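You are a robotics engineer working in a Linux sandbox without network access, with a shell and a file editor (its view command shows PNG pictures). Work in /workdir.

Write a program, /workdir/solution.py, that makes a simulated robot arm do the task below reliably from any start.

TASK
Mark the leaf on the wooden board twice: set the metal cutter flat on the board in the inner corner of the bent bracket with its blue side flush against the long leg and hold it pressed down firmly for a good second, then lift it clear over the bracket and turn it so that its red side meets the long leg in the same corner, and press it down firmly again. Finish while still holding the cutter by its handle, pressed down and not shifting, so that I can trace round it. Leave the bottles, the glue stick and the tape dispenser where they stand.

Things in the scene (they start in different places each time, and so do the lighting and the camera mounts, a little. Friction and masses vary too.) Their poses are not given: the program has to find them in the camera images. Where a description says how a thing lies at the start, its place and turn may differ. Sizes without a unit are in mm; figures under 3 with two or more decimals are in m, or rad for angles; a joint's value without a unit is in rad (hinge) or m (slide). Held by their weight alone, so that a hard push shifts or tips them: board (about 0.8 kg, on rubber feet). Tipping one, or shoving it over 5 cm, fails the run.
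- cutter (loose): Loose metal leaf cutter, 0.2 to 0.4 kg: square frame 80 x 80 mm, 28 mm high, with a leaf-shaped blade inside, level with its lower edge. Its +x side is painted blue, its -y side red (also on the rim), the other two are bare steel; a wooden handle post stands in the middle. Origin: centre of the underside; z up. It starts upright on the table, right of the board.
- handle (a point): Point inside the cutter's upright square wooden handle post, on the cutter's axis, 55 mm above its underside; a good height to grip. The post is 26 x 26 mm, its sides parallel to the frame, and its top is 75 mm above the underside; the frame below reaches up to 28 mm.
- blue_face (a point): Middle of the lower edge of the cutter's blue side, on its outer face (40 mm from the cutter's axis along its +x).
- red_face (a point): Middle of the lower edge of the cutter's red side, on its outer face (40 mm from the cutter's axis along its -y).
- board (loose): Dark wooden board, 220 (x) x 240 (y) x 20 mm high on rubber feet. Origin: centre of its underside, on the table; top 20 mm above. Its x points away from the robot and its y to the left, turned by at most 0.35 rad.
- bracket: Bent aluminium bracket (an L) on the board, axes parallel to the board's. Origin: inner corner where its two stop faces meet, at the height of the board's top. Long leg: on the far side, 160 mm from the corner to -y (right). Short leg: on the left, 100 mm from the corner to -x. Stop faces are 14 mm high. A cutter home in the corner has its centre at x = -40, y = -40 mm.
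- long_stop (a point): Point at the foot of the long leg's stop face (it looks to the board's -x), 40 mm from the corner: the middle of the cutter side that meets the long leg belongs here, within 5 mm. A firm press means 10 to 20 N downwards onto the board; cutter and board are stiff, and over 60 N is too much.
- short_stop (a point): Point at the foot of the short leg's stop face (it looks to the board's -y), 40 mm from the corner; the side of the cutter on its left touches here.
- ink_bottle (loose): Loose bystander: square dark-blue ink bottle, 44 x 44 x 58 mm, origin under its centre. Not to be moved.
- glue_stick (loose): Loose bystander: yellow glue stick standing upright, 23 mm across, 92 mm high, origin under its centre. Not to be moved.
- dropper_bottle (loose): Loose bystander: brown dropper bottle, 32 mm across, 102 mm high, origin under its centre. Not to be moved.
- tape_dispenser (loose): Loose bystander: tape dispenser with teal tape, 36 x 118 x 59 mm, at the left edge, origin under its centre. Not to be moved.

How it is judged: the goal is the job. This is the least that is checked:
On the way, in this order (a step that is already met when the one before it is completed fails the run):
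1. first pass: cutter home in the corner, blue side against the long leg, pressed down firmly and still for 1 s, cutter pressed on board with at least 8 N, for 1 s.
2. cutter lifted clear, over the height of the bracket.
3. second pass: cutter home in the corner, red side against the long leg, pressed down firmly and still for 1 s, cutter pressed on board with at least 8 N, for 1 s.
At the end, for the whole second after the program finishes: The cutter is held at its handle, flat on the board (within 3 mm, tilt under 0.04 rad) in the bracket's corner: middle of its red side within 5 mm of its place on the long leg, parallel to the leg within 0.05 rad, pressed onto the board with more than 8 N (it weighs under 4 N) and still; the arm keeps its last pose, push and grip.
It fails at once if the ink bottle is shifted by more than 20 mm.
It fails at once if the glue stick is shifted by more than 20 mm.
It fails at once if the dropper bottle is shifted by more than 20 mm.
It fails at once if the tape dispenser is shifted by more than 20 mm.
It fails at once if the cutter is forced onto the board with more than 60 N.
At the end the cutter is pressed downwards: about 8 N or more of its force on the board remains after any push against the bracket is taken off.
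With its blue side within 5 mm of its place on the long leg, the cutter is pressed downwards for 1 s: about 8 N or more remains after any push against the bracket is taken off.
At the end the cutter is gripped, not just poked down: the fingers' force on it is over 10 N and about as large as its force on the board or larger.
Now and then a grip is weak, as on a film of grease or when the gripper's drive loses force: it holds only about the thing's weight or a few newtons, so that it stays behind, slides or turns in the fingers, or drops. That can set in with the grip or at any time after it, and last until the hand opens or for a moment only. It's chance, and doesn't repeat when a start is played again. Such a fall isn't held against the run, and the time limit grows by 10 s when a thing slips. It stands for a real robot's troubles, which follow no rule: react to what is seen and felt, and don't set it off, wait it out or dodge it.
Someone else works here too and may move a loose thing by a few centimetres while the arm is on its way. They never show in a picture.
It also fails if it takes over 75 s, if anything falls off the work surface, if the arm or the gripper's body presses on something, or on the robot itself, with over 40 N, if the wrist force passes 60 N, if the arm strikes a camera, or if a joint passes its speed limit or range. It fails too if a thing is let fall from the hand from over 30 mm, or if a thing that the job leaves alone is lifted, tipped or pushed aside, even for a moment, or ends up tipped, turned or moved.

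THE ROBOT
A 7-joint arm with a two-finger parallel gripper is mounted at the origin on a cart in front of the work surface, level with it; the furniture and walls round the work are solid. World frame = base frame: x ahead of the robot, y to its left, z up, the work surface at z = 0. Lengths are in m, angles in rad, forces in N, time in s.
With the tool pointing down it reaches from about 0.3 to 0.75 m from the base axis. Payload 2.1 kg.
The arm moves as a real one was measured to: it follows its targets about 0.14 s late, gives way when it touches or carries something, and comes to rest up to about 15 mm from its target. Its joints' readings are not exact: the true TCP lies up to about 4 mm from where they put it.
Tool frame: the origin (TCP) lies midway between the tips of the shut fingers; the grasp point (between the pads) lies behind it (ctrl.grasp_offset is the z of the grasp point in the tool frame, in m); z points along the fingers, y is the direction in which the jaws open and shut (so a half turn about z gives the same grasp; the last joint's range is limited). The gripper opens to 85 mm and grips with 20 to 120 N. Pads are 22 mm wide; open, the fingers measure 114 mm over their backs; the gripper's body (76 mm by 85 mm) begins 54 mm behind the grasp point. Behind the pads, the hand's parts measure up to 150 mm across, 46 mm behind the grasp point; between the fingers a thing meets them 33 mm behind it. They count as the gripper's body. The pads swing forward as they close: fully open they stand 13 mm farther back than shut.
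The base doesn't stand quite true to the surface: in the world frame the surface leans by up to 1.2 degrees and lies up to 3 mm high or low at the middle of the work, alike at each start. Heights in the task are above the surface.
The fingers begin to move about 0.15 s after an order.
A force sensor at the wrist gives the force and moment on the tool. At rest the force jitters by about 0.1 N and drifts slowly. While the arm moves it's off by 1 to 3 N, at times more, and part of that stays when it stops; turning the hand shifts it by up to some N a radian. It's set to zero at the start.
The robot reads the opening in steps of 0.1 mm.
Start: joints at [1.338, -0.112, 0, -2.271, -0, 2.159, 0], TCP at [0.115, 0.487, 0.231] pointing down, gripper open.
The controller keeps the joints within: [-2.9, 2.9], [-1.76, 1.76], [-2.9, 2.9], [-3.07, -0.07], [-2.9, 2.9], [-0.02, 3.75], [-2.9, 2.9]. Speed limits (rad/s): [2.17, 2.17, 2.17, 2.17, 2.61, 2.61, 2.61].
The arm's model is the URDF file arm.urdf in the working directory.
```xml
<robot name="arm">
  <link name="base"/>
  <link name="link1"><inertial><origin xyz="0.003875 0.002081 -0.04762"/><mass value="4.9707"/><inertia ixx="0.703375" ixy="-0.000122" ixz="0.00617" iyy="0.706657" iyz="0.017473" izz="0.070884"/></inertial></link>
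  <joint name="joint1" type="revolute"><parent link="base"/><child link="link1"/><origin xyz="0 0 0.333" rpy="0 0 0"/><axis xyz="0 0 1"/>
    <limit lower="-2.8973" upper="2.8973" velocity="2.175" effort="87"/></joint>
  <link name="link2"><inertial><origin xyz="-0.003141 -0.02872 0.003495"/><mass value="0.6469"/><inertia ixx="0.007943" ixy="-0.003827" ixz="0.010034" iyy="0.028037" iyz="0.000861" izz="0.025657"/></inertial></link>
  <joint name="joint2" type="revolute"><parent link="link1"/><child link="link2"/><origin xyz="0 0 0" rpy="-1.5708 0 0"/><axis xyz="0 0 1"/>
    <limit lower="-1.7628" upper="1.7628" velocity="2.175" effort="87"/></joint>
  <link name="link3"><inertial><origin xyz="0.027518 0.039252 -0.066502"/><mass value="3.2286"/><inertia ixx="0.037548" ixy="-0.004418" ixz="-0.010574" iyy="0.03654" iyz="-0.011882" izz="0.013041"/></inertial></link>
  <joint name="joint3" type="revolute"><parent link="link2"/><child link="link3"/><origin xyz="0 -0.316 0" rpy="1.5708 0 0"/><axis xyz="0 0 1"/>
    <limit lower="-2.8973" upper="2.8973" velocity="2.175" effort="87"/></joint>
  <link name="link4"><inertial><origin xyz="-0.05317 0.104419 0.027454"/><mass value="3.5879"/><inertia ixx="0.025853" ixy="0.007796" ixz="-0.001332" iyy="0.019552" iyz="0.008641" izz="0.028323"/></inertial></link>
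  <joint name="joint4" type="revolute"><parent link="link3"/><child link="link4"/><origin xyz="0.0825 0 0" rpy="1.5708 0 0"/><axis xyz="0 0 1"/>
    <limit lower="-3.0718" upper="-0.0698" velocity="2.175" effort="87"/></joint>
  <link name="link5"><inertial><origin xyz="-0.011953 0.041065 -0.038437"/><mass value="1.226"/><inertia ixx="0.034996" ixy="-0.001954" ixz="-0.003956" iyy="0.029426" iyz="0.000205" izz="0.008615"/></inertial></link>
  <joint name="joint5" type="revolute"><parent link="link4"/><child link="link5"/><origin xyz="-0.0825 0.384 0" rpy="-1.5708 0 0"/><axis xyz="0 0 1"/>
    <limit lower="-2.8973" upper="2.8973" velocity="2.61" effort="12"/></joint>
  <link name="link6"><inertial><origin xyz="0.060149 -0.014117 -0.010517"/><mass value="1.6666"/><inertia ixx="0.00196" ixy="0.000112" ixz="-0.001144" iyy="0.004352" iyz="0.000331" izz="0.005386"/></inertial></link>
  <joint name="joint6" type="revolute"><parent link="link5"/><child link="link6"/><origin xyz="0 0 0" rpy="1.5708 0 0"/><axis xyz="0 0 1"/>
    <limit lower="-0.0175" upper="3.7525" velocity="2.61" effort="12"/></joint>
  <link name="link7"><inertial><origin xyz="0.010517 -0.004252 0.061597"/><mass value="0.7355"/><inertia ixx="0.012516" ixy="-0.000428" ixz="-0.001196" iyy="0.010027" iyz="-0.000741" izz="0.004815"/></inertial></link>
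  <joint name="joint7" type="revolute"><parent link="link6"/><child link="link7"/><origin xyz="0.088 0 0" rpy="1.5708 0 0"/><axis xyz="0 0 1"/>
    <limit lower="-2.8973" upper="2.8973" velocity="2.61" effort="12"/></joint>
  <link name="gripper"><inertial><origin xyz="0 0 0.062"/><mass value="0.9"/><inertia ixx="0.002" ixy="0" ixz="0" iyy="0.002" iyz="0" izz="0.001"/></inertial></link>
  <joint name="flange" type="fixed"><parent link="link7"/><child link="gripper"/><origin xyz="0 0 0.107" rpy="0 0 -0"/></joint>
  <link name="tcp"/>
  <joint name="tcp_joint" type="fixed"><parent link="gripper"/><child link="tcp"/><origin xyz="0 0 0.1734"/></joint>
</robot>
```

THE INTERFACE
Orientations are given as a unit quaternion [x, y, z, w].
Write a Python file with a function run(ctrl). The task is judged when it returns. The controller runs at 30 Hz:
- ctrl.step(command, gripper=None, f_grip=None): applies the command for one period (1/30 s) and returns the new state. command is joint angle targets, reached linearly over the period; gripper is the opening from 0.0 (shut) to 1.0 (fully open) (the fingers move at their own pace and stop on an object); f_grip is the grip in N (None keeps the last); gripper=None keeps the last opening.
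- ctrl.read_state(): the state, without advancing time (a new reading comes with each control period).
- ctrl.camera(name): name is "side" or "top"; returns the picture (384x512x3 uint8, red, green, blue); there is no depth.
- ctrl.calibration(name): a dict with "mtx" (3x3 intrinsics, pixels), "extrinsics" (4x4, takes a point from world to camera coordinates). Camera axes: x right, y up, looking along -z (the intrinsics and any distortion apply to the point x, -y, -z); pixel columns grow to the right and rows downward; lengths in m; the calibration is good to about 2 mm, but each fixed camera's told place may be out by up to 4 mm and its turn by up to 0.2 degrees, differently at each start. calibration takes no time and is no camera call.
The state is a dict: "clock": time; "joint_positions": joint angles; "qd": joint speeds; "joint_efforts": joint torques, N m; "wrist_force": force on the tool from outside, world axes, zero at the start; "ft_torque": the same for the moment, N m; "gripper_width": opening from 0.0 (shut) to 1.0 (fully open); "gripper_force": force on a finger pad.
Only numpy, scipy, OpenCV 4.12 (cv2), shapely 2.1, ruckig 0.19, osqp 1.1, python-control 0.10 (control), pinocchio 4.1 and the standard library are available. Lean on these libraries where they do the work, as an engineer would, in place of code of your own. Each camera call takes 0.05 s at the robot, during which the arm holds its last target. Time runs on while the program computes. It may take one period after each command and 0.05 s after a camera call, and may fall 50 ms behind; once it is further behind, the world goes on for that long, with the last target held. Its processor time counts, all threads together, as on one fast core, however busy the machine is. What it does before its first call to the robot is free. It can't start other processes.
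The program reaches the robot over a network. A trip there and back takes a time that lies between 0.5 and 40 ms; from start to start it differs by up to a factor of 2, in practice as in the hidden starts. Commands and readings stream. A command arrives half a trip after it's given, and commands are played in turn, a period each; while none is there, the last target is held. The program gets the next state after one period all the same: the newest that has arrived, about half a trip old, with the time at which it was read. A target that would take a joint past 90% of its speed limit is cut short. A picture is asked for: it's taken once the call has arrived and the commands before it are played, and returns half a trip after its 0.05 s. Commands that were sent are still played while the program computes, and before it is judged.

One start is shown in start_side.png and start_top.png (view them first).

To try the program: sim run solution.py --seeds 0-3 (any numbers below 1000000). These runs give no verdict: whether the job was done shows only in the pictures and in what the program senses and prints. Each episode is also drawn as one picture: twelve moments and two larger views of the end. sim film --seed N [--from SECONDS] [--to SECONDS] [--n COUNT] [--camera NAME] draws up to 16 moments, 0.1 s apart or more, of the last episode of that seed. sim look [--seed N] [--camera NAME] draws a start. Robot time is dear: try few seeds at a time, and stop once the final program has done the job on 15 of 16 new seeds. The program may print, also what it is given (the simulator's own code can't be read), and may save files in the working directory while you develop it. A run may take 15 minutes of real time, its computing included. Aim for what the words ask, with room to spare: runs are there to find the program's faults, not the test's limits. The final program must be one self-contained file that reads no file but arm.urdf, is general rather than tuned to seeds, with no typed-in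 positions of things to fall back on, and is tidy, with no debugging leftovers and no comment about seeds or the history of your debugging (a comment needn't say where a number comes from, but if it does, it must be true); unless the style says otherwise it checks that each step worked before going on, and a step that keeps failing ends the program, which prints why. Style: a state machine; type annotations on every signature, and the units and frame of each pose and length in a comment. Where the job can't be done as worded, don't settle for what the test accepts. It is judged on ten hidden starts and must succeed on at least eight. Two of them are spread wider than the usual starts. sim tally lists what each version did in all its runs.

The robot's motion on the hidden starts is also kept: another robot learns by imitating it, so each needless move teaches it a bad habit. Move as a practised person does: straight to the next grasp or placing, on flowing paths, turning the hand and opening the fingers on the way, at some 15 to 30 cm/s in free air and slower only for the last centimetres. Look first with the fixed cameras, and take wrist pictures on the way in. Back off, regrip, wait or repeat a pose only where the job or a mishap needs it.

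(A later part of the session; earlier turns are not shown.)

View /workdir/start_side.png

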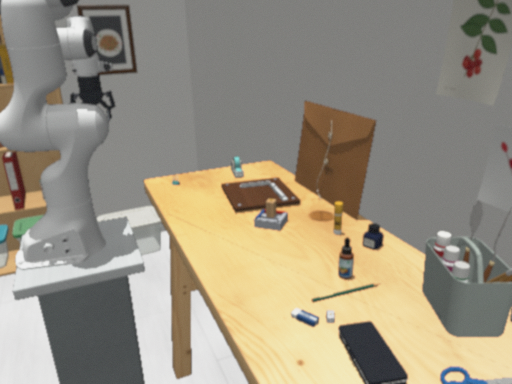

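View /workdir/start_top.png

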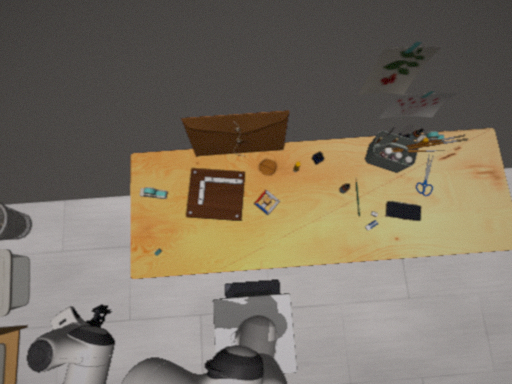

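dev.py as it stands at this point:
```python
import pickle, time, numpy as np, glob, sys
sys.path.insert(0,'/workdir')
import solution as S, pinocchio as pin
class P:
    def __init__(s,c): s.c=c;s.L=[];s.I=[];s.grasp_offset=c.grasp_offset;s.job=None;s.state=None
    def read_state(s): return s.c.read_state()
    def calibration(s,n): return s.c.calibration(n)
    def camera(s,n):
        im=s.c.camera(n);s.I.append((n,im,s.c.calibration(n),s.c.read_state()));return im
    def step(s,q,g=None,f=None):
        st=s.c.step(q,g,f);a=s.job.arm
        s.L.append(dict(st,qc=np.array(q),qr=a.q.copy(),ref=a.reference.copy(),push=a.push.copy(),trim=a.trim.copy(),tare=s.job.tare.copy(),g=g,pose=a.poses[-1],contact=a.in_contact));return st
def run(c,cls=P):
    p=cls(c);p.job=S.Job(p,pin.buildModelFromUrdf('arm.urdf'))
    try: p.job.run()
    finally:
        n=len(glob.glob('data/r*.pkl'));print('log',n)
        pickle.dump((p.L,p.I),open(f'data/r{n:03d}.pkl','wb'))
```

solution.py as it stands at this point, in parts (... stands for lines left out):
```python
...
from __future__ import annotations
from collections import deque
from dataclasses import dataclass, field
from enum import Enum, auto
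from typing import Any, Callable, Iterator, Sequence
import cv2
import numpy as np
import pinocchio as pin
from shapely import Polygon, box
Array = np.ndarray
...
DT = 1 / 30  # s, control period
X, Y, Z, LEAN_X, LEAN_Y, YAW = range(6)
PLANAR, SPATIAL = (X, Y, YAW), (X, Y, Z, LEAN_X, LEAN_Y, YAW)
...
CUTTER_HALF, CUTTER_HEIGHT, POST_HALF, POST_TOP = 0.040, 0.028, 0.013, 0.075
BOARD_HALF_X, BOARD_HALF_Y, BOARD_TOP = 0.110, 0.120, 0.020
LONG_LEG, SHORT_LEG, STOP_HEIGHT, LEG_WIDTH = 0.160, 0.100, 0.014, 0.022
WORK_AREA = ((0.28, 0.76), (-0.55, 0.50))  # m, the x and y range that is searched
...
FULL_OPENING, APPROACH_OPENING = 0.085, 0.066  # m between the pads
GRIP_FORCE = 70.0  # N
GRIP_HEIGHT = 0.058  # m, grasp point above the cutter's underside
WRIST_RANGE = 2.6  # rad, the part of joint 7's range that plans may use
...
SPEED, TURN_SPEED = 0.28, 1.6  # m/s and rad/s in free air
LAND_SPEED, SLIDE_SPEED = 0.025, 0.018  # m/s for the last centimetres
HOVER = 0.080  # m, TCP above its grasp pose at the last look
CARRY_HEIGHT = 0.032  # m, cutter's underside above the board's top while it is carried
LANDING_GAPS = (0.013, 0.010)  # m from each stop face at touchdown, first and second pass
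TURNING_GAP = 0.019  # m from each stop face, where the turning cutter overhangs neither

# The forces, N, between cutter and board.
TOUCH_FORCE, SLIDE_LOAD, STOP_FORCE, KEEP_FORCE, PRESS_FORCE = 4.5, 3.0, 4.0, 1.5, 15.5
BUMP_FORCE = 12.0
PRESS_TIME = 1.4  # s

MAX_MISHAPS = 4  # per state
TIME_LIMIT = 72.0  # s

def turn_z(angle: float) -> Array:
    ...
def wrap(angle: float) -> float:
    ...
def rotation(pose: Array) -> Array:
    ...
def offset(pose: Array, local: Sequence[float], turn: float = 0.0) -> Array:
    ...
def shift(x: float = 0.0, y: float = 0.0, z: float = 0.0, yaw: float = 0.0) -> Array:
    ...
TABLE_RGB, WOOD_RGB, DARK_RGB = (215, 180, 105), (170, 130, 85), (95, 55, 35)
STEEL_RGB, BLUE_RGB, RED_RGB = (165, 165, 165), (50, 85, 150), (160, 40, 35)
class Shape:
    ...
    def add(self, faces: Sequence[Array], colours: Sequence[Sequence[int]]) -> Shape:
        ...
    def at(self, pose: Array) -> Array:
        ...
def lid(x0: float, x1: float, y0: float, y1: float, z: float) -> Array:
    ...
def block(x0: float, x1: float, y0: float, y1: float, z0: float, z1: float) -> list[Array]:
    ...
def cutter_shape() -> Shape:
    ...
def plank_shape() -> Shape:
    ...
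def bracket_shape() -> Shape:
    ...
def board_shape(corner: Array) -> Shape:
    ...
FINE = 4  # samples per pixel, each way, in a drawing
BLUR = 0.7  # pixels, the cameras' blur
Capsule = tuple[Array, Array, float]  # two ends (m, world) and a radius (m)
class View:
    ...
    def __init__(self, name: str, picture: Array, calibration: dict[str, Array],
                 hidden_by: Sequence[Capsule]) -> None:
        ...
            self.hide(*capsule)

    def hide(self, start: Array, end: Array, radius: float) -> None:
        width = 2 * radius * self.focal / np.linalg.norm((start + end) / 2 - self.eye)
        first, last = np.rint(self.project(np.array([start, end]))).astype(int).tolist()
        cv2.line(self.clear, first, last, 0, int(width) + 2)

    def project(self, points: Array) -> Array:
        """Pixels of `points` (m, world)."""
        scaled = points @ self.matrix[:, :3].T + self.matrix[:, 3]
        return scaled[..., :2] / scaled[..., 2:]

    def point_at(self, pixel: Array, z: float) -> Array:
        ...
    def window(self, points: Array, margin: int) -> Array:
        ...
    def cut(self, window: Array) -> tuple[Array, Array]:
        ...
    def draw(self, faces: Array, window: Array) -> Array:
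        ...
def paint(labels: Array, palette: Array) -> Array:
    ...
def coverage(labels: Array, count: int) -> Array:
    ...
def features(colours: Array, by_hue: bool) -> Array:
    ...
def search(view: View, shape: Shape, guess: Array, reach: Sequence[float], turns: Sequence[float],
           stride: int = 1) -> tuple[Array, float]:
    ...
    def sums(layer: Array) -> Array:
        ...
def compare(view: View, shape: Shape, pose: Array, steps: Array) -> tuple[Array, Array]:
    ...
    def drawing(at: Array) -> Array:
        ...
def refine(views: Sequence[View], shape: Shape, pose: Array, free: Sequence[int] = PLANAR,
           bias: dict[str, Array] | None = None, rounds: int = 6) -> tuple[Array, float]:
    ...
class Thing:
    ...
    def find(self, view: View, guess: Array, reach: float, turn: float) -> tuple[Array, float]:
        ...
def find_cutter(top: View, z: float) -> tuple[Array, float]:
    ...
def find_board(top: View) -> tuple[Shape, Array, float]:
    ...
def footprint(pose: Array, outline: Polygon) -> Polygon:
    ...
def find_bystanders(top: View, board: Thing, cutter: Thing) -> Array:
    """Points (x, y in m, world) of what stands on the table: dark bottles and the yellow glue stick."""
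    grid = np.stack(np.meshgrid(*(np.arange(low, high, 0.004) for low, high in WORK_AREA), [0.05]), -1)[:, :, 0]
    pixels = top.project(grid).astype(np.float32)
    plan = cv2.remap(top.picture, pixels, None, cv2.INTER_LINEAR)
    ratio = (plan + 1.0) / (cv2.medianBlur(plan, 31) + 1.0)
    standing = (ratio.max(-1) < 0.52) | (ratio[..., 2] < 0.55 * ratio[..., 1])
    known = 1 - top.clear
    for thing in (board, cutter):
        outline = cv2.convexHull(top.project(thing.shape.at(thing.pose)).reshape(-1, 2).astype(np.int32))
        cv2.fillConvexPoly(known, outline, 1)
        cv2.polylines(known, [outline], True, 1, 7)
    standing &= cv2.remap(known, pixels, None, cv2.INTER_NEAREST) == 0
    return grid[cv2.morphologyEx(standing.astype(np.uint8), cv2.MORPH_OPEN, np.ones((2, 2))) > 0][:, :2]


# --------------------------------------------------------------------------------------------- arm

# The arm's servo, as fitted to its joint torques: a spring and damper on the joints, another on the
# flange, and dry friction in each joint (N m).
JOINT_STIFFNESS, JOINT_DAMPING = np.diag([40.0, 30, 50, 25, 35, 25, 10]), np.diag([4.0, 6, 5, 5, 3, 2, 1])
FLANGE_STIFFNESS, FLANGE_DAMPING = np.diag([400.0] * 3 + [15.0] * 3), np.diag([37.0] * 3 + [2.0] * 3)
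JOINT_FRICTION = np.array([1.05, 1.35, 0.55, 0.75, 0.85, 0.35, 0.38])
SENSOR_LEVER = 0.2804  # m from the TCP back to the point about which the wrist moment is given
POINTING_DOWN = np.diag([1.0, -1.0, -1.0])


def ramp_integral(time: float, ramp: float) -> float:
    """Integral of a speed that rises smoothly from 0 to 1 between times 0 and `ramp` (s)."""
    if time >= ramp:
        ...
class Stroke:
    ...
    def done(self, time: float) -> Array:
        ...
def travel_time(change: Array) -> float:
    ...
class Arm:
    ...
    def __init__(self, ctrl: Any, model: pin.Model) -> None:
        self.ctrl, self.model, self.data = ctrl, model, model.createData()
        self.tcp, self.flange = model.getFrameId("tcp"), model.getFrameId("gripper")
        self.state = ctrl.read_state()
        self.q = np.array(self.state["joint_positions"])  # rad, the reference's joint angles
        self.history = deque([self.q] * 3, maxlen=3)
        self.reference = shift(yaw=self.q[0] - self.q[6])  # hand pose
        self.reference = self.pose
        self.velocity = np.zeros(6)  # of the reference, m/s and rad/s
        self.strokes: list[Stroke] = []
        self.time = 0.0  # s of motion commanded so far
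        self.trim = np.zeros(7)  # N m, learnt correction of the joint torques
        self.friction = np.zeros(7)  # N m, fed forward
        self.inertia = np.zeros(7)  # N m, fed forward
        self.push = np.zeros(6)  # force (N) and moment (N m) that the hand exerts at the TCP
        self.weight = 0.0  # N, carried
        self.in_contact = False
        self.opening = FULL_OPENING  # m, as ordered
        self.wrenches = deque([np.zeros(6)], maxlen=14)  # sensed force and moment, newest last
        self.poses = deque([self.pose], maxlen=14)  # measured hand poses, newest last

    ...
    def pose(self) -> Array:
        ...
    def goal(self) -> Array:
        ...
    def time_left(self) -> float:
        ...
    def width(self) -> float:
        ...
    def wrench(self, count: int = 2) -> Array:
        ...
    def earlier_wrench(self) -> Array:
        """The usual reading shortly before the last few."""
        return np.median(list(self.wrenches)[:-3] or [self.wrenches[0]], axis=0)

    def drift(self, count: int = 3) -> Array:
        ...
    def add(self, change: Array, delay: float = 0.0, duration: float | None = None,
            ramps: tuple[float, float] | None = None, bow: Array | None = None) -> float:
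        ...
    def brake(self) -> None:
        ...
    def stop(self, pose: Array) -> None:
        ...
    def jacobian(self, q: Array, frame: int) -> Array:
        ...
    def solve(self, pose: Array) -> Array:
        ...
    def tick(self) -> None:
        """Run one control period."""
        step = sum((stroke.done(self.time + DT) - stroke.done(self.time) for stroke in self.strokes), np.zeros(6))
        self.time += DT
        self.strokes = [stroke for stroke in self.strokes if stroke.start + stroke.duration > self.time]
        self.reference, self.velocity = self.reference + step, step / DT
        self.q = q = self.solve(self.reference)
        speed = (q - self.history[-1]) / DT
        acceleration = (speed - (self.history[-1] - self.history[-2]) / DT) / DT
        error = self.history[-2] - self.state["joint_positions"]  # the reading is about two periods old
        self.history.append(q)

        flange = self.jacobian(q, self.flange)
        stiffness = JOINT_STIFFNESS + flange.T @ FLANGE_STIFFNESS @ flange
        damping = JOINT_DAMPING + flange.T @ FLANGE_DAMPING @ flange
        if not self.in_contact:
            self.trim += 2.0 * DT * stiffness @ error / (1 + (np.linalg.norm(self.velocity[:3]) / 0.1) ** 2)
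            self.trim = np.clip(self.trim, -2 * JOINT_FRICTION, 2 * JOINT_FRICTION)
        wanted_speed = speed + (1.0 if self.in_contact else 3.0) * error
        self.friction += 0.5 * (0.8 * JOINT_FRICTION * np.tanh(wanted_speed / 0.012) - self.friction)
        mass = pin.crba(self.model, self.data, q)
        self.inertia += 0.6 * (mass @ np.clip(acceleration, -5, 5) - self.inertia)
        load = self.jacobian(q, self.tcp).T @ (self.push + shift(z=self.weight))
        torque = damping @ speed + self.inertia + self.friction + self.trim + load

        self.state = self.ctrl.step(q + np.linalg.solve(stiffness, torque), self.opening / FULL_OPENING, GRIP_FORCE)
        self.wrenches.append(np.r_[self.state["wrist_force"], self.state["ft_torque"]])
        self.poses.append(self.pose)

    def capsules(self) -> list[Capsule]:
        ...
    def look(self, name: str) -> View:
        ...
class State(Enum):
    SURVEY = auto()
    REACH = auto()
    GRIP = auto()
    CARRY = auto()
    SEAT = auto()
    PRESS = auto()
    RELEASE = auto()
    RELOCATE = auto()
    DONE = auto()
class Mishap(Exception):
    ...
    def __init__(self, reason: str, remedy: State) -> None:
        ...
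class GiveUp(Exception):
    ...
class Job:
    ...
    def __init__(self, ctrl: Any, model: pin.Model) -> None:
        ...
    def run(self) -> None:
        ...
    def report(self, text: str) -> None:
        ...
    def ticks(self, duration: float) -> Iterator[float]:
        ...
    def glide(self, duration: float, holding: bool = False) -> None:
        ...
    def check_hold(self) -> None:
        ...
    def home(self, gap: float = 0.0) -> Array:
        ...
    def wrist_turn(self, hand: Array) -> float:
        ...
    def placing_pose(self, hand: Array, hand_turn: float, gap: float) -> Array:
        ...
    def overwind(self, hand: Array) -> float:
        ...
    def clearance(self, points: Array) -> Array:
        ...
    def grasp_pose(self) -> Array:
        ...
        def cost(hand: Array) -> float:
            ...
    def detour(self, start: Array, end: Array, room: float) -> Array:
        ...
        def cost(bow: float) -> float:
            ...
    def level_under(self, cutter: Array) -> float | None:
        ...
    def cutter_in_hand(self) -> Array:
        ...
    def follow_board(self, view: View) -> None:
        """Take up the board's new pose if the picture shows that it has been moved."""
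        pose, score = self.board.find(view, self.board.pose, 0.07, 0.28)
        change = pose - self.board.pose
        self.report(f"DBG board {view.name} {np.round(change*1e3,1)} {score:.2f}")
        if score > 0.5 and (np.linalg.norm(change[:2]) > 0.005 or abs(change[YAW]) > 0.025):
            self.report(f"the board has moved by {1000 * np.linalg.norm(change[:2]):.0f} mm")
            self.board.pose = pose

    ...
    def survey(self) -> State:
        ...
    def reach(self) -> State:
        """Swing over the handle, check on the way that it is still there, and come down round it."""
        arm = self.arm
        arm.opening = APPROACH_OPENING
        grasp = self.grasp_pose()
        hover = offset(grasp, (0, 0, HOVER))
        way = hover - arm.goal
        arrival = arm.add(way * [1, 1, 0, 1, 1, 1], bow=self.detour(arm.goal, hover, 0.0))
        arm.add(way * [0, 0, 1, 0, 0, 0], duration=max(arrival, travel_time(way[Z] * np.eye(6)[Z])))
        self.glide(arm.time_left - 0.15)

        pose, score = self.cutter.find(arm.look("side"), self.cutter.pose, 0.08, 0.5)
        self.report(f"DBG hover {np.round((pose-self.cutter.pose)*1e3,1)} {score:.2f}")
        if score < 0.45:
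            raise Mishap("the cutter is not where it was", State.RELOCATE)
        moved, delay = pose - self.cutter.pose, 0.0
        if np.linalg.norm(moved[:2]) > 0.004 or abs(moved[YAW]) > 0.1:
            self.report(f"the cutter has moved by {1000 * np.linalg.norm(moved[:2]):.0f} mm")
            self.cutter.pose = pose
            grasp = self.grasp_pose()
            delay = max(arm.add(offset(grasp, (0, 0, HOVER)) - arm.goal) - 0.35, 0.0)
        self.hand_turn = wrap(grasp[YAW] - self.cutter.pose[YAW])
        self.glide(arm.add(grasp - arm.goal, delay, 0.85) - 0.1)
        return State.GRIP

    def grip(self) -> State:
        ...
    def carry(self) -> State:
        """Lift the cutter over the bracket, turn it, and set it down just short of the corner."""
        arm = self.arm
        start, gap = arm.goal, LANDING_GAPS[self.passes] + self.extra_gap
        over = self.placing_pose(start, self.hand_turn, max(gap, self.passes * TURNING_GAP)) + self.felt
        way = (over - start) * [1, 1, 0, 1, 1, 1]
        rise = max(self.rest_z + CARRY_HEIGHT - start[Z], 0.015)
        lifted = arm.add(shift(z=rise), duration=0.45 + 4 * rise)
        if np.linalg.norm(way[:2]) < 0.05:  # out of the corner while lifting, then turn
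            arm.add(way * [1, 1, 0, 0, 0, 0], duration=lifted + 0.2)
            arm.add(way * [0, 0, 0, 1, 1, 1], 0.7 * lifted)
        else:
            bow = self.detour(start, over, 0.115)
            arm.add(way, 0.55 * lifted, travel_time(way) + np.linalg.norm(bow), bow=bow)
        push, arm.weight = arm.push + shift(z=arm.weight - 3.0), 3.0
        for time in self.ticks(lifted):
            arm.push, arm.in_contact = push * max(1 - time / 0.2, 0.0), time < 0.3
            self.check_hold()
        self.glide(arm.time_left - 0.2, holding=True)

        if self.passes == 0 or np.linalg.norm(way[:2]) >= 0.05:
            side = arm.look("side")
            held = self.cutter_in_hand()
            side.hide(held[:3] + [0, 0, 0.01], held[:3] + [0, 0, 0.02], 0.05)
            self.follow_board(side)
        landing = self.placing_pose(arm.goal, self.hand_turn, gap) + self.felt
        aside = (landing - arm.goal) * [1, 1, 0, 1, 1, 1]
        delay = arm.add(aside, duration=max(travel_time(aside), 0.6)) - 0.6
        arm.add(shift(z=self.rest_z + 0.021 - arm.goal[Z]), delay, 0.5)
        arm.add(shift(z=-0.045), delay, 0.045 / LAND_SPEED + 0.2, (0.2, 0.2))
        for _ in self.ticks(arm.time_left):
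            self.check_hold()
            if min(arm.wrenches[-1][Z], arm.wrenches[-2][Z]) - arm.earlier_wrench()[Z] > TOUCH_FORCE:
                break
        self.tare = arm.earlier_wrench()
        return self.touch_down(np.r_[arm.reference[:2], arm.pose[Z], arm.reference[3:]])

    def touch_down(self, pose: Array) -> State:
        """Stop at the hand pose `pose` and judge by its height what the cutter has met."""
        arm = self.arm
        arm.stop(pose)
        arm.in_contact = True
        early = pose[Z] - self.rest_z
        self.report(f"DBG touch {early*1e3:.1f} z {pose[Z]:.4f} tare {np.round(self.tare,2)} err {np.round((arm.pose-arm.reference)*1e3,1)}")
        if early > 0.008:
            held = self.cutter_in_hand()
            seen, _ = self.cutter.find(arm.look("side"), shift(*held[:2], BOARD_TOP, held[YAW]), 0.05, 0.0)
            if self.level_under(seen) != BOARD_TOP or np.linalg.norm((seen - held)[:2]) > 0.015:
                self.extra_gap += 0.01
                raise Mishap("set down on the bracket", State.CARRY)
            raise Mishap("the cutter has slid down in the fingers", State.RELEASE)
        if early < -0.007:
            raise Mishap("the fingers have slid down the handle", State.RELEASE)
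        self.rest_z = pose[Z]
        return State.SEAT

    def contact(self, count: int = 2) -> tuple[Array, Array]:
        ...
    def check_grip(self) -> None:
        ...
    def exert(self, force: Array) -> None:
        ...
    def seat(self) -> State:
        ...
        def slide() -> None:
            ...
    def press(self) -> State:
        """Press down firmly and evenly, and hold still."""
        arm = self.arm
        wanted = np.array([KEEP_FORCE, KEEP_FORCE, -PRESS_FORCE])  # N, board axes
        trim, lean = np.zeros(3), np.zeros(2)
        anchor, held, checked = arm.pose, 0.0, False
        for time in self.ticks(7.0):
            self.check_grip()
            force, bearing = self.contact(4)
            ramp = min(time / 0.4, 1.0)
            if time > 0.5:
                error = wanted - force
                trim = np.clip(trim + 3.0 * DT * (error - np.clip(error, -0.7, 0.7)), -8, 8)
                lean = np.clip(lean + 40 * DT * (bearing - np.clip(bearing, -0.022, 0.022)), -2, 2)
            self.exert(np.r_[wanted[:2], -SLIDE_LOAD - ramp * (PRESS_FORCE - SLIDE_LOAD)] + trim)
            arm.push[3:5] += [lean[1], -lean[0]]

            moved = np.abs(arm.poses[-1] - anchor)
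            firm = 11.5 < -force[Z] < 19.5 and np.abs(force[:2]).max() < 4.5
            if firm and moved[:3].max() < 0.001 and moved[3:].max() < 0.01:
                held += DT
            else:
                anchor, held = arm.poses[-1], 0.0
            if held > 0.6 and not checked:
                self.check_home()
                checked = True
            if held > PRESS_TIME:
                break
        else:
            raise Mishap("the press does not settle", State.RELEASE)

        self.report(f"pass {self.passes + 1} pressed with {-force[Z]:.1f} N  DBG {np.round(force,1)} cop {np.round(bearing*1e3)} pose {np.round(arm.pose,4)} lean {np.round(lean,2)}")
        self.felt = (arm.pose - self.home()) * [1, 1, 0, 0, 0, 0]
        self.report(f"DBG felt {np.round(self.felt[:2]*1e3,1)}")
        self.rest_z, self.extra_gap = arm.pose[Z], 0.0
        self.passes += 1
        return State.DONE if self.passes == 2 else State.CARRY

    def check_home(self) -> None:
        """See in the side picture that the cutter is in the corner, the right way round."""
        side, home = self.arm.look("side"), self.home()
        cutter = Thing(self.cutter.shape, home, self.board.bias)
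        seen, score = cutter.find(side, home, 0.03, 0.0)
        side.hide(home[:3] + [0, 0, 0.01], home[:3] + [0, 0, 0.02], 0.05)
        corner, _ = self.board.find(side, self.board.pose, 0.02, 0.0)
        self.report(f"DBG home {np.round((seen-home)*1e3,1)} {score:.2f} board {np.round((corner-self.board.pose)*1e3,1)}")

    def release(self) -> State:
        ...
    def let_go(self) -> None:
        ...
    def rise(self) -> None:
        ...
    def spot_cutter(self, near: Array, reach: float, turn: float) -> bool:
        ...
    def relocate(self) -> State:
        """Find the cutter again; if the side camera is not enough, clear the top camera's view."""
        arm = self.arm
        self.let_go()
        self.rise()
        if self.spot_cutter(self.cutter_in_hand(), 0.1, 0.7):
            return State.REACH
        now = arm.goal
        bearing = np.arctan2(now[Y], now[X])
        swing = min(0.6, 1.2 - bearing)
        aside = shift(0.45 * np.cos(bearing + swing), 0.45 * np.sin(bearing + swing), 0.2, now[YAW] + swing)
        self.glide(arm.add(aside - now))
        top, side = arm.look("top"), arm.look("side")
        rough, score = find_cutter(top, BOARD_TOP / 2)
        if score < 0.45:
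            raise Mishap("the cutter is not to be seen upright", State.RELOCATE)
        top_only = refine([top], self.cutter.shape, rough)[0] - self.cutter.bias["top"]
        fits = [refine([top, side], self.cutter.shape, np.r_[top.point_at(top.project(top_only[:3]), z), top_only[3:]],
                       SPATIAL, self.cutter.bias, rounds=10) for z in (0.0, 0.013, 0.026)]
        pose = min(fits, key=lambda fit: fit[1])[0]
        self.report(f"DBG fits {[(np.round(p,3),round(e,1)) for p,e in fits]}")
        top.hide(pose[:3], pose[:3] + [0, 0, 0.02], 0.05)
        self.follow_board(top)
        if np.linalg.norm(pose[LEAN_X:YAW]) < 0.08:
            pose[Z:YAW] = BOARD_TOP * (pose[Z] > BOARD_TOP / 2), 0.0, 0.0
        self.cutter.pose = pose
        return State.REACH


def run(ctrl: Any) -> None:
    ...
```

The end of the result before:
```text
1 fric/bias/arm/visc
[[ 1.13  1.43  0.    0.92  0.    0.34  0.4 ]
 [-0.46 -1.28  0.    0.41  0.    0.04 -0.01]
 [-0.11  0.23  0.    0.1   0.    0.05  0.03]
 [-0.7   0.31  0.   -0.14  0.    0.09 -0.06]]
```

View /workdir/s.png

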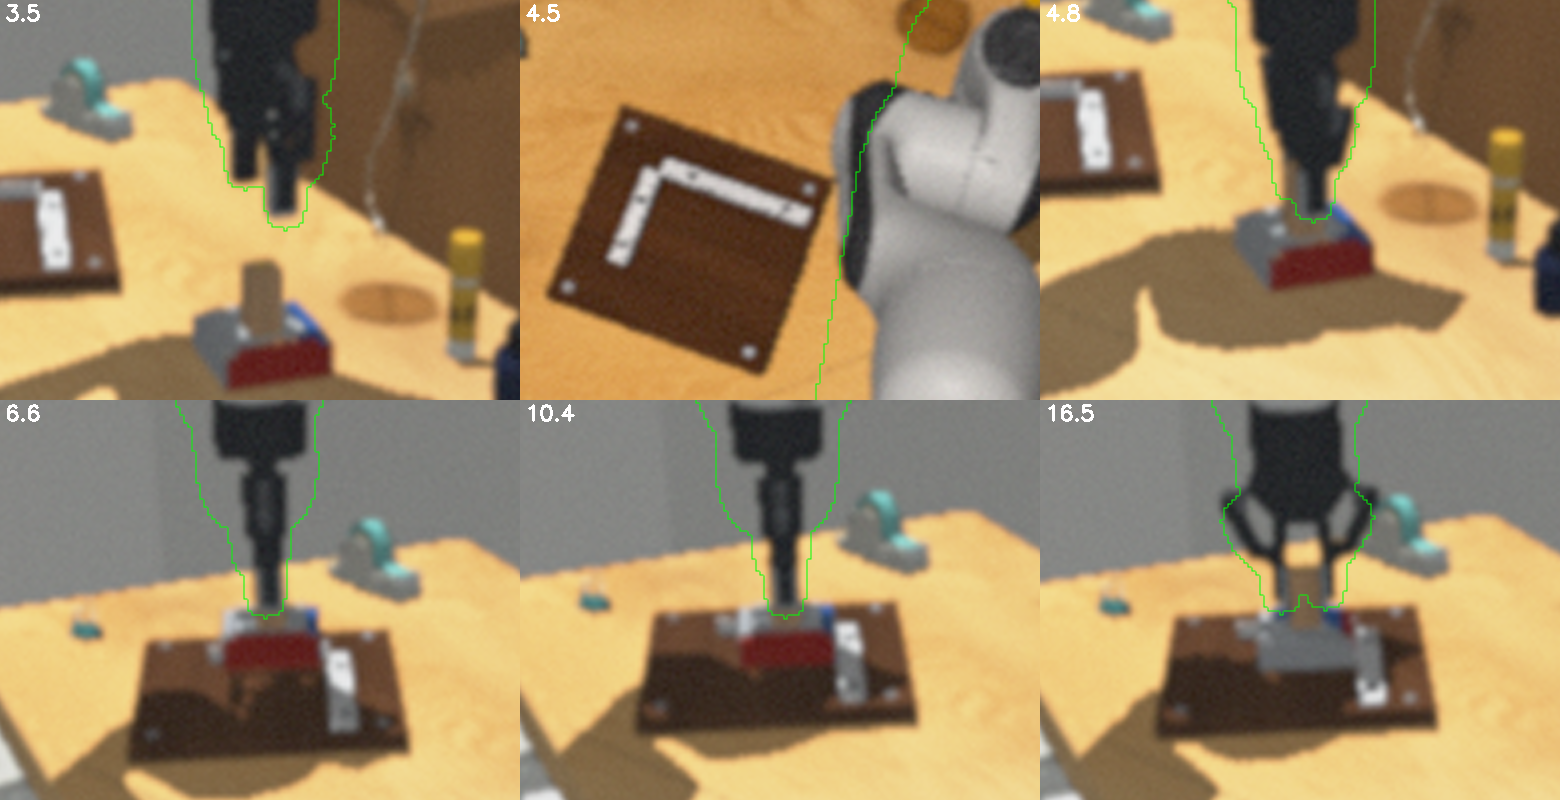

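```bash
cd /workdir; python - <<'E'
s=open('solution.py').read()
def R(a,b):
    global s
    assert s.count(a)==1,a
    s=s.replace(a,b)
R("maxlen=14)  # sensed","maxlen=18)  # sensed")
R("list(self.wrenches)[:-3] or","list(self.wrenches)[:-5] or")
R('''            if min(arm.wrenches[-1][Z], arm.wrenches[-2][Z]) - arm.earlier_wrench()[Z] > TOUCH_FORCE:
                break
''','''            held_up = arm.drift(2)[Z] > -0.4 * LAND_SPEED and arm.reference[Z] < arm.pose[Z] - 0.001
            if arm.wrench(3)[Z] - arm.earlier_wrench()[Z] > (TOUCH_FORCE if held_up else 0.6 * BUMP_FORCE):
                break
''')
R("KEEP_FORCE, PRESS_FORCE = 4.5,","KEEP_FORCE, PRESS_FORCE = 2.0,")
R('''        trim, lean = np.zeros(3), np.zeros(2)
''','''        trim = np.zeros(3)
''')
R('''            if time > 0.5:
''','''            uneven = np.clip(bearing, -0.04, 0.04) - np.clip(bearing, -0.012, 0.012)
            if time > 0.25:  # roll about the underside, away from the edge that bears
                roll = 1.8 * DT * np.array([uneven[1], -uneven[0], 0.0])
                arm.add(np.r_[np.cross(roll, [0, 0, self.tcp_height]), roll], duration=DT, ramps=(0.0, 0.0))
            if time > 0.45:
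''')
R('''                lean = np.clip(lean + 40 * DT * (bearing - np.clip(bearing, -0.022, 0.022)), -2, 2)
''','')
R('''            arm.push[3:5] += [lean[1], -lean[0]]
''','')
R("-SLIDE_LOAD - ramp * (PRESS_FORCE - SLIDE_LOAD)]","-SLIDE_LOAD - ramp * (PRESS_FORCE - 1.5 - SLIDE_LOAD)]")
R("and np.abs(force[:2]).max() < 4.5","and np.abs(force[:2]).max() < 4.5 and np.abs(bearing).max() < 0.028")
R("lean {np.round(lean,2)}","ref {np.round(arm.reference[3:5],3)}")
R('''        arm.add(way * [0, 0, 1, 0, 0, 0], duration=max(arrival, travel_time(way[Z] * np.eye(6)[Z])))
        self.glide(arm.time_left - 0.15)
''','''        arm.add(shift(z=way[Z]), duration=max(arrival, travel_time(shift(z=way[Z]))))
        self.glide(arm.time_left - 0.35)
''')
R("self.glide(arm.add(grasp - arm.goal, delay, 0.85) - 0.1)","self.glide(arm.add(grasp - arm.goal, delay, 0.95) - 0.15)")
R("self.glide(arm.time_left - 0.2, holding=True)","self.glide(arm.time_left - 0.3, holding=True)")
R('''            held = self.cutter_in_hand()
            side.hide(held[:3] + [0, 0, 0.01], held[:3] + [0, 0, 0.02], 0.05)
''','''            side.hide_shape(self.cutter.shape.at(self.cutter_in_hand()))
''')
R("side.hide(home[:3] + [0, 0, 0.01], home[:3] + [0, 0, 0.02], 0.05)","side.hide_shape(self.cutter.shape.at(seen))")
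R("top.hide(pose[:3], pose[:3] + [0, 0, 0.02], 0.05)","top.hide_shape(self.cutter.shape.at(pose))")
R('''    def project(self''','''    def hide_shape(self, faces: Array, margin: int = 2) -> None:
        """Mask a thing, given by its faces (m, world), and `margin` pixels round it."""
        outline = cv2.convexHull(np.rint(self.project(faces.reshape(-1, 3))).astype(np.int32))
        cv2.fillConvexPoly(self.clear, outline, 0)
        cv2.polylines(self.clear, [outline], True, 0, 2 * margin)

    def project(self''')
R('''    known = 1 - top.clear
    for thing in (board, cutter):
        outline = cv2.convexHull(top.project(thing.shape.at(thing.pose)).reshape(-1, 2).astype(np.int32))
        cv2.fillConvexPoly(known, outline, 1)
        cv2.polylines(known, [outline], True, 1, 7)
    standing &= cv2.remap(known, pixels, None, cv2.INTER_NEAREST) == 0
''','''    for thing in (board, cutter):
        top.hide_shape(thing.shape.at(thing.pose), margin=3)
    standing &= cv2.remap(top.clear, pixels, None, cv2.INTER_NEAREST) > 0
''')
R("> 0.005 or abs(change[YAW]) > 0.025","> 0.009 or abs(change[YAW]) > 0.05")
R("mass = pin.crba(self.model, self.data, q)","mass = pin.crba(self.model, self.data, q) + ROTOR_INERTIA")
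R("SENSOR_LEVER =","ROTOR_INERTIA = np.diag([0.15] * 4 + [0.04] * 3)  # kg m^2\nSENSOR_LEVER =")
R("self.inertia += 0.6 *","self.inertia += 0.8 *")
R("self.trim = np.zeros(7)  #","self.trim = GRAVITY_ERROR.copy()  #")
R("ROTOR_INERTIA = ","GRAVITY_ERROR = np.array([0.0, -0.8, 0.0, 0.3, 0.0, 0.0, 0.0])  # N m, typical with the arm over the table\nROTOR_INERTIA = ")
open('solution.py','w').write(s)
E
sim run dev.py --seeds 1-6
```

```text
seed 1: ran (18.3 s, 0.17 s of it while the program computed)
  peaks (forces smoothed over 0.04 s; joint_speed as a share of its limit): {'wrist_N': 12.69, 'joint_speed': 0.63}
  printed:
      0.1 s  DBG scores 0.79 0.89
      0.1 s  DBG [0.5945 0.3096 0.02   0.     0.     0.3122] [ 0.3745 -0.2268  0.      0.      0.      1.5178] [  0.4 -10.6   0.    0.    0.  -21.9] [ 4.5 -1.9  0.   0.   0.  -7.8]
      3.2 s  DBG hover [-0.2  0.4  0.   0.   0.   3.7] 0.87
      4.3 s  DBG board top [ 0.  -0.1  0.   0.   0.   0.1] 0.94
      4.5 s  DBG grip 0.0250 68.8 err [ 0.4  1.   0.  -0.3 -0.3 -0.9]
      4.6 s  DBG inhand [-0.6  3.3 -0.1  0.3  0.3 28.3] moved [-0.2  4.3  0.   0.   0.  27.4] 0.83
      7.0 s  DBG board side [-1.3 -0.3  0.   0.   0.   7.7] 0.77
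      7.8 s  DBG touch 5.2 z 0.0646 tare [-1.21  0.56 -3.64  0.16  0.06 -0.02] err [0.7 0.3 0.  1.  0.2 5.2]
      9.2 s  DBG seated [11.3 15.4  0.8] err [ 0.   0.   0.8 -7.4 15.9  4.5]
     10.5 s  DBG home [-0.6  1.4  0.   0.   0.  36.3] 0.81 board [-5.8 -1.2  0.   0.   0.  19.9]
     11.3 s  pass 1 pressed with 14.7 N  DBG [  1.    1.8 -14.7] cop [-8. -1.] pose [ 0.5668  0.2611  0.0643  0.0047  0.0095 -1.2546] ref [0.008 0.018]
     11.3 s  DBG felt [-1.9  1.8]
     14.0 s  DBG touch 0.5 z 0.0647 tare [-0.34  0.05 -3.53  0.05  0.08  0.  ] err [-0.9  0.9  0.   3.  -1.2 -1.3]
     15.0 s  DBG seated [11.1  8.5  0.7] err [ 0.   0.   0.7 -5.  12.2 -0.8]
     16.2 s  DBG home [-1.2 -3.8  0.   0.   0.  -4.8] 0.51 board [-5.  -1.4  0.   0.   0.  10.3]
     17.0 s  pass 2 pressed with 15.7 N  DBG [  2.3   1.7 -15.7] cop [ -2. -13.] pose [ 0.5669  0.2607  0.0642  0.0062 -0.0034  0.3129] ref [ 0.013 -0.008]
     17.0 s  DBG felt [-1.9  1.4]
    log 3
seed 2: ran (17.63 s, 0.14 s of it while the program computed)
  peaks (forces smoothed over 0.04 s; joint_speed as a share of its limit): {'wrist_N': 13.55, 'joint_speed': 0.63}; upsets: ['cutter was moved 19 mm at 2.6 s']
  printed:
      0.1 s  DBG scores 0.77 0.82
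      0.1 s  DBG [ 0.6652  0.1659  0.02    0.      0.     -0.2886] [ 0.4313 -0.1307  0.      0.      0.      0.3558] [-1.6  3.7  0.   0.   0.   5.4] [ 2.8  9.3  0.   0.   0.  -1.6]
      3.0 s  DBG hover [17.1 -8.4  0.   0.   0.  -5. ] 0.94
      3.0 s  the cutter has moved by 19 mm
      4.0 s  DBG board top [-0.1 -0.1  0.   0.   0.  -0. ] 0.93
      4.2 s  DBG grip 0.0251 68.6 err [-0.3  0.9 -0.6 -0.1  1.  -0.9]
      4.3 s  DBG inhand [ 2.5 -2.   0.3  0.2 -0.5 -5.3] moved [ 2.4 -1.2  0.   0.   0.  -6.3] 0.93
      6.0 s  DBG board side [-0.4  0.1  0.   0.   0.   1.2] 0.73
      6.9 s  DBG touch 2.9 z 0.0619 tare [ 0.01 -0.22 -2.93  0.09  0.08 -0.  ] err [ 1.  -0.3  0.   0.9 -0.9  5. ]
      8.1 s  DBG seated [11.6 10.8  0.6] err [ 0.   0.   0.6 -3.2 14.1  0.6]
      9.7 s  DBG home [-0.1  0.   0.   0.   0.  -3.8] 0.88 board [0.2 3.4 0.  0.  0.  2.7]
     10.4 s  pass 1 pressed with 14.8 N  DBG [  1.1   1.7 -14.8] cop [-7. -1.] pose [ 0.6139  0.1365  0.0615  0.0051  0.0048 -0.2884] ref [0.01  0.009]
     10.4 s  DBG felt [-1.6 -2.4]
     13.1 s  DBG touch 0.5 z 0.0620 tare [ 0.05 -0.31 -2.35  0.03 -0.01 -0.  ] err [-0.6 -0.5  0.   2.3 -1.5 -1.3]
     14.2 s  DBG seated [ 9.9 13.1  0.9] err [ 0.   0.   0.9 -3.6 15.3 -1.4]
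     15.6 s  DBG home [-0.1  1.4  0.   0.   0.  17.6] 0.75 board [-2.4 -2.9  0.   0.   0.   1.5]
     16.3 s  pass 2 pressed with 14.9 N  DBG [  1.2   1.4 -14.9] cop [-13.   0.] pose [ 0.6131  0.1385  0.0615  0.0065 -0.0029  1.2807] ref [ 0.014 -0.002]
     16.3 s  DBG felt [-2.4 -0.5]
    log 4
seed 3: ran (19.67 s, 0.38 s of it while the program computed)
  peaks (forces smoothed over 0.04 s; joint_speed as a share of its limit): {'wrist_N': 13.58, 'joint_speed': 0.82}; upsets: ['cutter was moved 25 mm at 2.9 s']
  printed:
      0.1 s  DBG scores 0.78 0.86
      0.1 s  DBG [0.5904 0.2406 0.02   0.     0.     0.0584] [ 0.4922 -0.2923  0.      0.      0.     -3.2496] [ -2.1  -4.4   0.    0.    0.  -27.8] [ 3.3 -2.1  0.   0.   0.  -3.9]
      3.8 s  DBG hover [-13.   22.2   0.    0.    0.  -10.4] 0.84
      3.8 s  the cutter has moved by 26 mm
      4.9 s  DBG board top [-0.1 -0.1  0.   0.   0.  -0.1] 0.95
      5.1 s  DBG grip 0.0250 68.7 err [-0.4  1.6 -0.1  0.4  0.4  3. ]
      5.1 s  DBG inhand [ 1.7000e+00 -3.8000e+00  0.0000e+00 -4.0000e-01 -4.0000e-01 -6.2784e+03] moved [ 1.3 -2.2  0.   0.   0.   7.8] 0.84
      7.6 s  DBG board side [-0.7 -1.1  0.   0.   0.  -5. ] 0.79
      8.5 s  DBG touch 5.2 z 0.0645 tare [-0.63 -0.58 -3.67  0.18  0.05 -0.  ] err [ 0.4 -0.7  0.   0.2 -0.3 -1. ]
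     10.3 s  DBG seated [12.2 25.1  0.8] err [ 0.   0.   0.8 -3.8  9.2  5.6]
     12.1 s  DBG home [-5.7 -5.4  0.   0.   0.  62.3] 0.87 board [-0.9 -0.   0.   0.   0.   4.9]
     12.9 s  pass 1 pressed with 16.3 N  DBG [  2.3   2.1 -16.3] cop [-7. 10.] pose [ 0.5513  0.2084  0.0638  0.0185  0.0055 -1.5077] ref [ 0.026 -0.002]
     12.9 s  DBG felt [-1.4 10.1]
     15.5 s  DBG touch 0.8 z 0.0646 tare [-0.01 -0.31 -3.49  0.07  0.09 -0.  ] err [-0.   0.6  0.   1.5 -0.6 -0.8]
     16.4 s  DBG seated [6.7 6.4 0.1] err [ 0.   0.   0.1 -4.7 15.9 -0.7]
     17.6 s  DBG home [-2.7 -3.6  0.   0.   0.  75.6] 0.73 board [-6.2 -2.5  0.   0.   0.   8.7]
     18.4 s  pass 2 pressed with 14.5 N  DBG [  1.    1.7 -14.5] cop [-9. -1.] pose [0.5478 0.2045 0.0638 0.0076 0.012  0.0578] ref [0.015 0.015]
     18.4 s  DBG felt [-5.   6.1]
    log 2
seed 4: ran (19.73 s, 0.17 s of it while the program computed)
  peaks (forces smoothed over 0.04 s; joint_speed as a share of its limit): {'wrist_N': 13.87, 'joint_speed': 0.63}
  printed:
      0.1 s  DBG scores 0.78 0.76
      0.1 s  DBG [ 0.6597  0.2456  0.02    0.      0.     -0.3   ] [ 0.4633 -0.331   0.      0.      0.     -0.6422] [-0.5 -7.5  0.   0.   0.  20.6] [1.1 3.  0.  0.  0.  1.7]
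      3.7 s  DBG hover [-0.7 -0.2  0.   0.   0.   9.1] 0.92
      4.7 s  DBG board top [-0.2 -0.1  0.   0.   0.   0.2] 0.95
      4.9 s  DBG grip 0.0250 68.8 err [ 0.4  1.1 -0.7 -0.1  0.7  1.7]
      5.0 s  DBG inhand [-2.2 -3.6  0.3  0.5 -0.1  4.3] moved [-1.7 -2.7  0.   0.   0.   6. ] 0.93
      7.6 s  DBG board side [-0.1 -0.3  0.   0.   0.  -4.1] 0.79
      8.5 s  DBG touch 5.2 z 0.0643 tare [ 0.47  0.98 -2.98  0.1   0.08 -0.01] err [ 1.   0.   0.   1.5 -1.5  2.3]
     10.0 s  DBG seated [ 8.6 18.6  0.8] err [ 0.   0.   0.8 -3.2  7.4  2. ]
     11.6 s  DBG home [-1.4 -0.2  0.   0.   0.   5.1] 0.88 board [-0.1 -0.   0.   0.   0.  -1.6]
     12.3 s  pass 1 pressed with 14.8 N  DBG [  1.    1.1 -14.8] cop [ -9. -12.] pose [ 0.6076  0.2253  0.064   0.0045 -0.0043 -0.2983] ref [0.01  0.002]
     12.3 s  DBG felt [-2.1  6.1]
     15.0 s  DBG touch 0.7 z 0.0646 tare [ 0.23 -0.18 -2.45  0.   -0.    0.  ] err [ 0.3 -0.3  0.   3.4 -2.4 -1.2]
     16.2 s  DBG seated [12.8  8.9  0.9] err [ 0.   0.   0.9 -3.2 10.5  0.5]
     17.7 s  DBG home [  1.5   2.8   0.    0.    0.  -14.7] 0.83 board [-0.2 -0.   0.   0.   0.  -0.6]
     18.4 s  pass 2 pressed with 15.8 N  DBG [  2.1   2.2 -15.8] cop [ 1. 12.] pose [ 0.6093  0.2223  0.0639  0.0141 -0.0033  1.272 ] ref [ 0.026 -0.01 ]
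     18.4 s  DBG felt [-0.4  3.1]
    log 5
seed 5: ran (20.45 s, 0.21 s of it while the program computed)
  peaks (forces smoothed over 0.04 s; joint_speed as a share of its limit): {'wrist_N': 13.06, 'joint_speed': 0.63}
  printed:
      0.1 s  DBG scores 0.80 0.78
      0.1 s  DBG [ 0.5967  0.1039  0.02    0.      0.     -0.1538] [ 0.4851 -0.3822  0.      0.      0.     -1.018 ] [-0.3 -2.3  0.   0.   0.  16.5] [ 1.9  7.7  0.   0.   0.  -1.2]
      3.9 s  DBG hover [-0.4  0.7  0.   0.   0.  -3.2] 0.92
      5.0 s  DBG board top [-0.2 -0.   0.   0.   0.  -0. ] 0.95
      5.2 s  DBG grip 0.0250 68.7 err [ 0.4  0.9 -0.6 -0.6  0.7  0.7]
      5.3 s  DBG inhand [-1.7 -0.1  0.5  0.6 -0.7  4.3] moved [-1.4  0.8  0.   0.   0.   4.8] 0.91
      7.5 s  DBG board side [-1.9  0.5  0.   0.   0.  10.4] 0.81
      8.4 s  DBG touch 4.1 z 0.0629 tare [ 0.97 -0.27 -3.49  0.06  0.06 -0.02] err [ 0.1 -0.6  0.   0.8 -2.8  0.2]
      9.8 s  DBG seated [11.8 17.5  0.9] err [ 0.   0.   0.9 -1.2  9.   3.9]
     11.0 s  DBG home [0.3 0.3 0.  0.  0.  1.6] 0.87 board [-1.8  1.3  0.   0.   0.   8.7]
     11.8 s  pass 1 pressed with 16.1 N  DBG [  1.9   2.  -16.1] cop [ -9. -14.] pose [ 0.5498  0.0741  0.0625  0.0074 -0.0098 -0.1496] ref [ 0.007 -0.015]
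     11.8 s  DBG felt [-1.2  3.6]
     13.6 s  DBG touch 30.9 z 0.0933 tare [-0.35  0.9  -3.92  0.    0.03  0.01] err [-2.8 -1.3  0.   1.3 -0.3 -8. ]
     13.6 s  CARRY: set down on the bracket
     15.2 s  DBG touch 0.6 z 0.0631 tare [ 0.24 -0.12 -2.92 -0.01  0.    0.01] err [ 1.2  1.   0.   1.1 -1.6 -3.8]
     16.9 s  DBG seated [20.8 18.8  0.9] err [ 0.   0.   0.9 -0.8 12.4  3.3]
     18.4 s  DBG home [ 0.3  1.6  0.   0.   0.  24.6] 0.76 board [-1.1  1.1  0.   0.   0.   6.8]
     19.1 s  pass 2 pressed with 14.7 N  DBG [  1.    0.8 -14.7] cop [-14.   2.] pose [ 0.5507  0.0727  0.0624  0.0208 -0.0021  1.4207] ref [ 0.026 -0.005]
     19.1 s  DBG felt [-0.4  2.2]
    log 7
seed 6: ran (18.72 s, 0.27 s of it while the program computed)
  peaks (forces smoothed over 0.04 s; joint_speed as a share of its limit): {'wrist_N': 13.62, 'joint_speed': 0.63}
  printed:
      0.1 s  DBG scores 0.83 0.83
      0.1 s  DBG [ 0.5723  0.2346  0.02    0.      0.     -0.0879] [ 0.535  -0.2137  0.      0.      0.     -1.4406] [  1.3   3.    0.    0.    0.  -15.5] [ 6.5  7.4  0.   0.   0.  -7.9]
      3.5 s  DBG hover [ 0.   0.1  0.   0.   0.  -4.6] 0.93
      4.6 s  DBG board top [-0.2 -0.1  0.   0.   0.  -0.4] 0.96
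      4.8 s  DBG grip 0.0251 68.7 err [-0.1  0.7 -0.9 -0.6  1.3 -0.5]
      4.8 s  DBG inhand [ 2.1  0.8  0.9  0.6 -1.3  6.3] moved [1.9 1.4 0.  0.  0.  5.8] 0.92
      6.9 s  DBG board side [-1.6  0.3  0.   0.   0.   7.7] 0.80
      7.8 s  DBG touch 4.3 z 0.0627 tare [ 0.2  -0.94 -3.33  0.05  0.08  0.02] err [ 1.  -0.2  0.   1.7 -2.8  2.2]
      9.2 s  DBG seated [12.7 16.1  1.3] err [ 0.   0.   1.3 -5.3 15.9  2. ]
     10.4 s  DBG home [ 0.2  0.6  0.   0.   0.  -9.6] 0.89 board [-0.5  0.6  0.   0.   0.   1.2]
     11.2 s  pass 1 pressed with 15.7 N  DBG [  2.3   2.  -15.7] cop [ 6. -8.] pose [ 0.5293  0.2013  0.0622  0.0088 -0.0077 -0.0867] ref [ 0.013 -0.009]
     11.2 s  DBG felt [0.4 3. ]
     13.8 s  DBG touch 0.9 z 0.0631 tare [-0.26  0.11 -3.38  0.03 -0.01 -0.01] err [ 0.8 -0.3  0.   2.2 -0.5 -2.1]
     14.9 s  DBG seated [ 7.6 14.   0.9] err [ 0.   0.   0.9 -5.3 12.4  1.2]
     16.6 s  DBG home [ 1.9  3.7  0.   0.   0.  24.3] 0.79 board [-0.1  0.5  0.   0.   0.  -2.2]
     17.4 s  pass 2 pressed with 16.2 N  DBG [  2.3   2.3 -16.2] cop [ 5. 11.] pose [0.5274 0.2038 0.0622 0.0201 0.0029 1.4839] ref [ 0.03  -0.004]
     17.4 s  DBG felt [-1.5  5.5]
    log 6
seed 1 drawn, picture: /workdir/pics/film_20_1.png
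seed 2 drawn, picture: /workdir/pics/film_20_2.png
seed 3 drawn, picture: /workdir/pics/film_20_3.png
seed 4 drawn, picture: /workdir/pics/film_20_4.png
seed 5 drawn, picture: /workdir/pics/film_20_5.png
seed 6 drawn, picture: /workdir/pics/film_20_6.png
6 run
```

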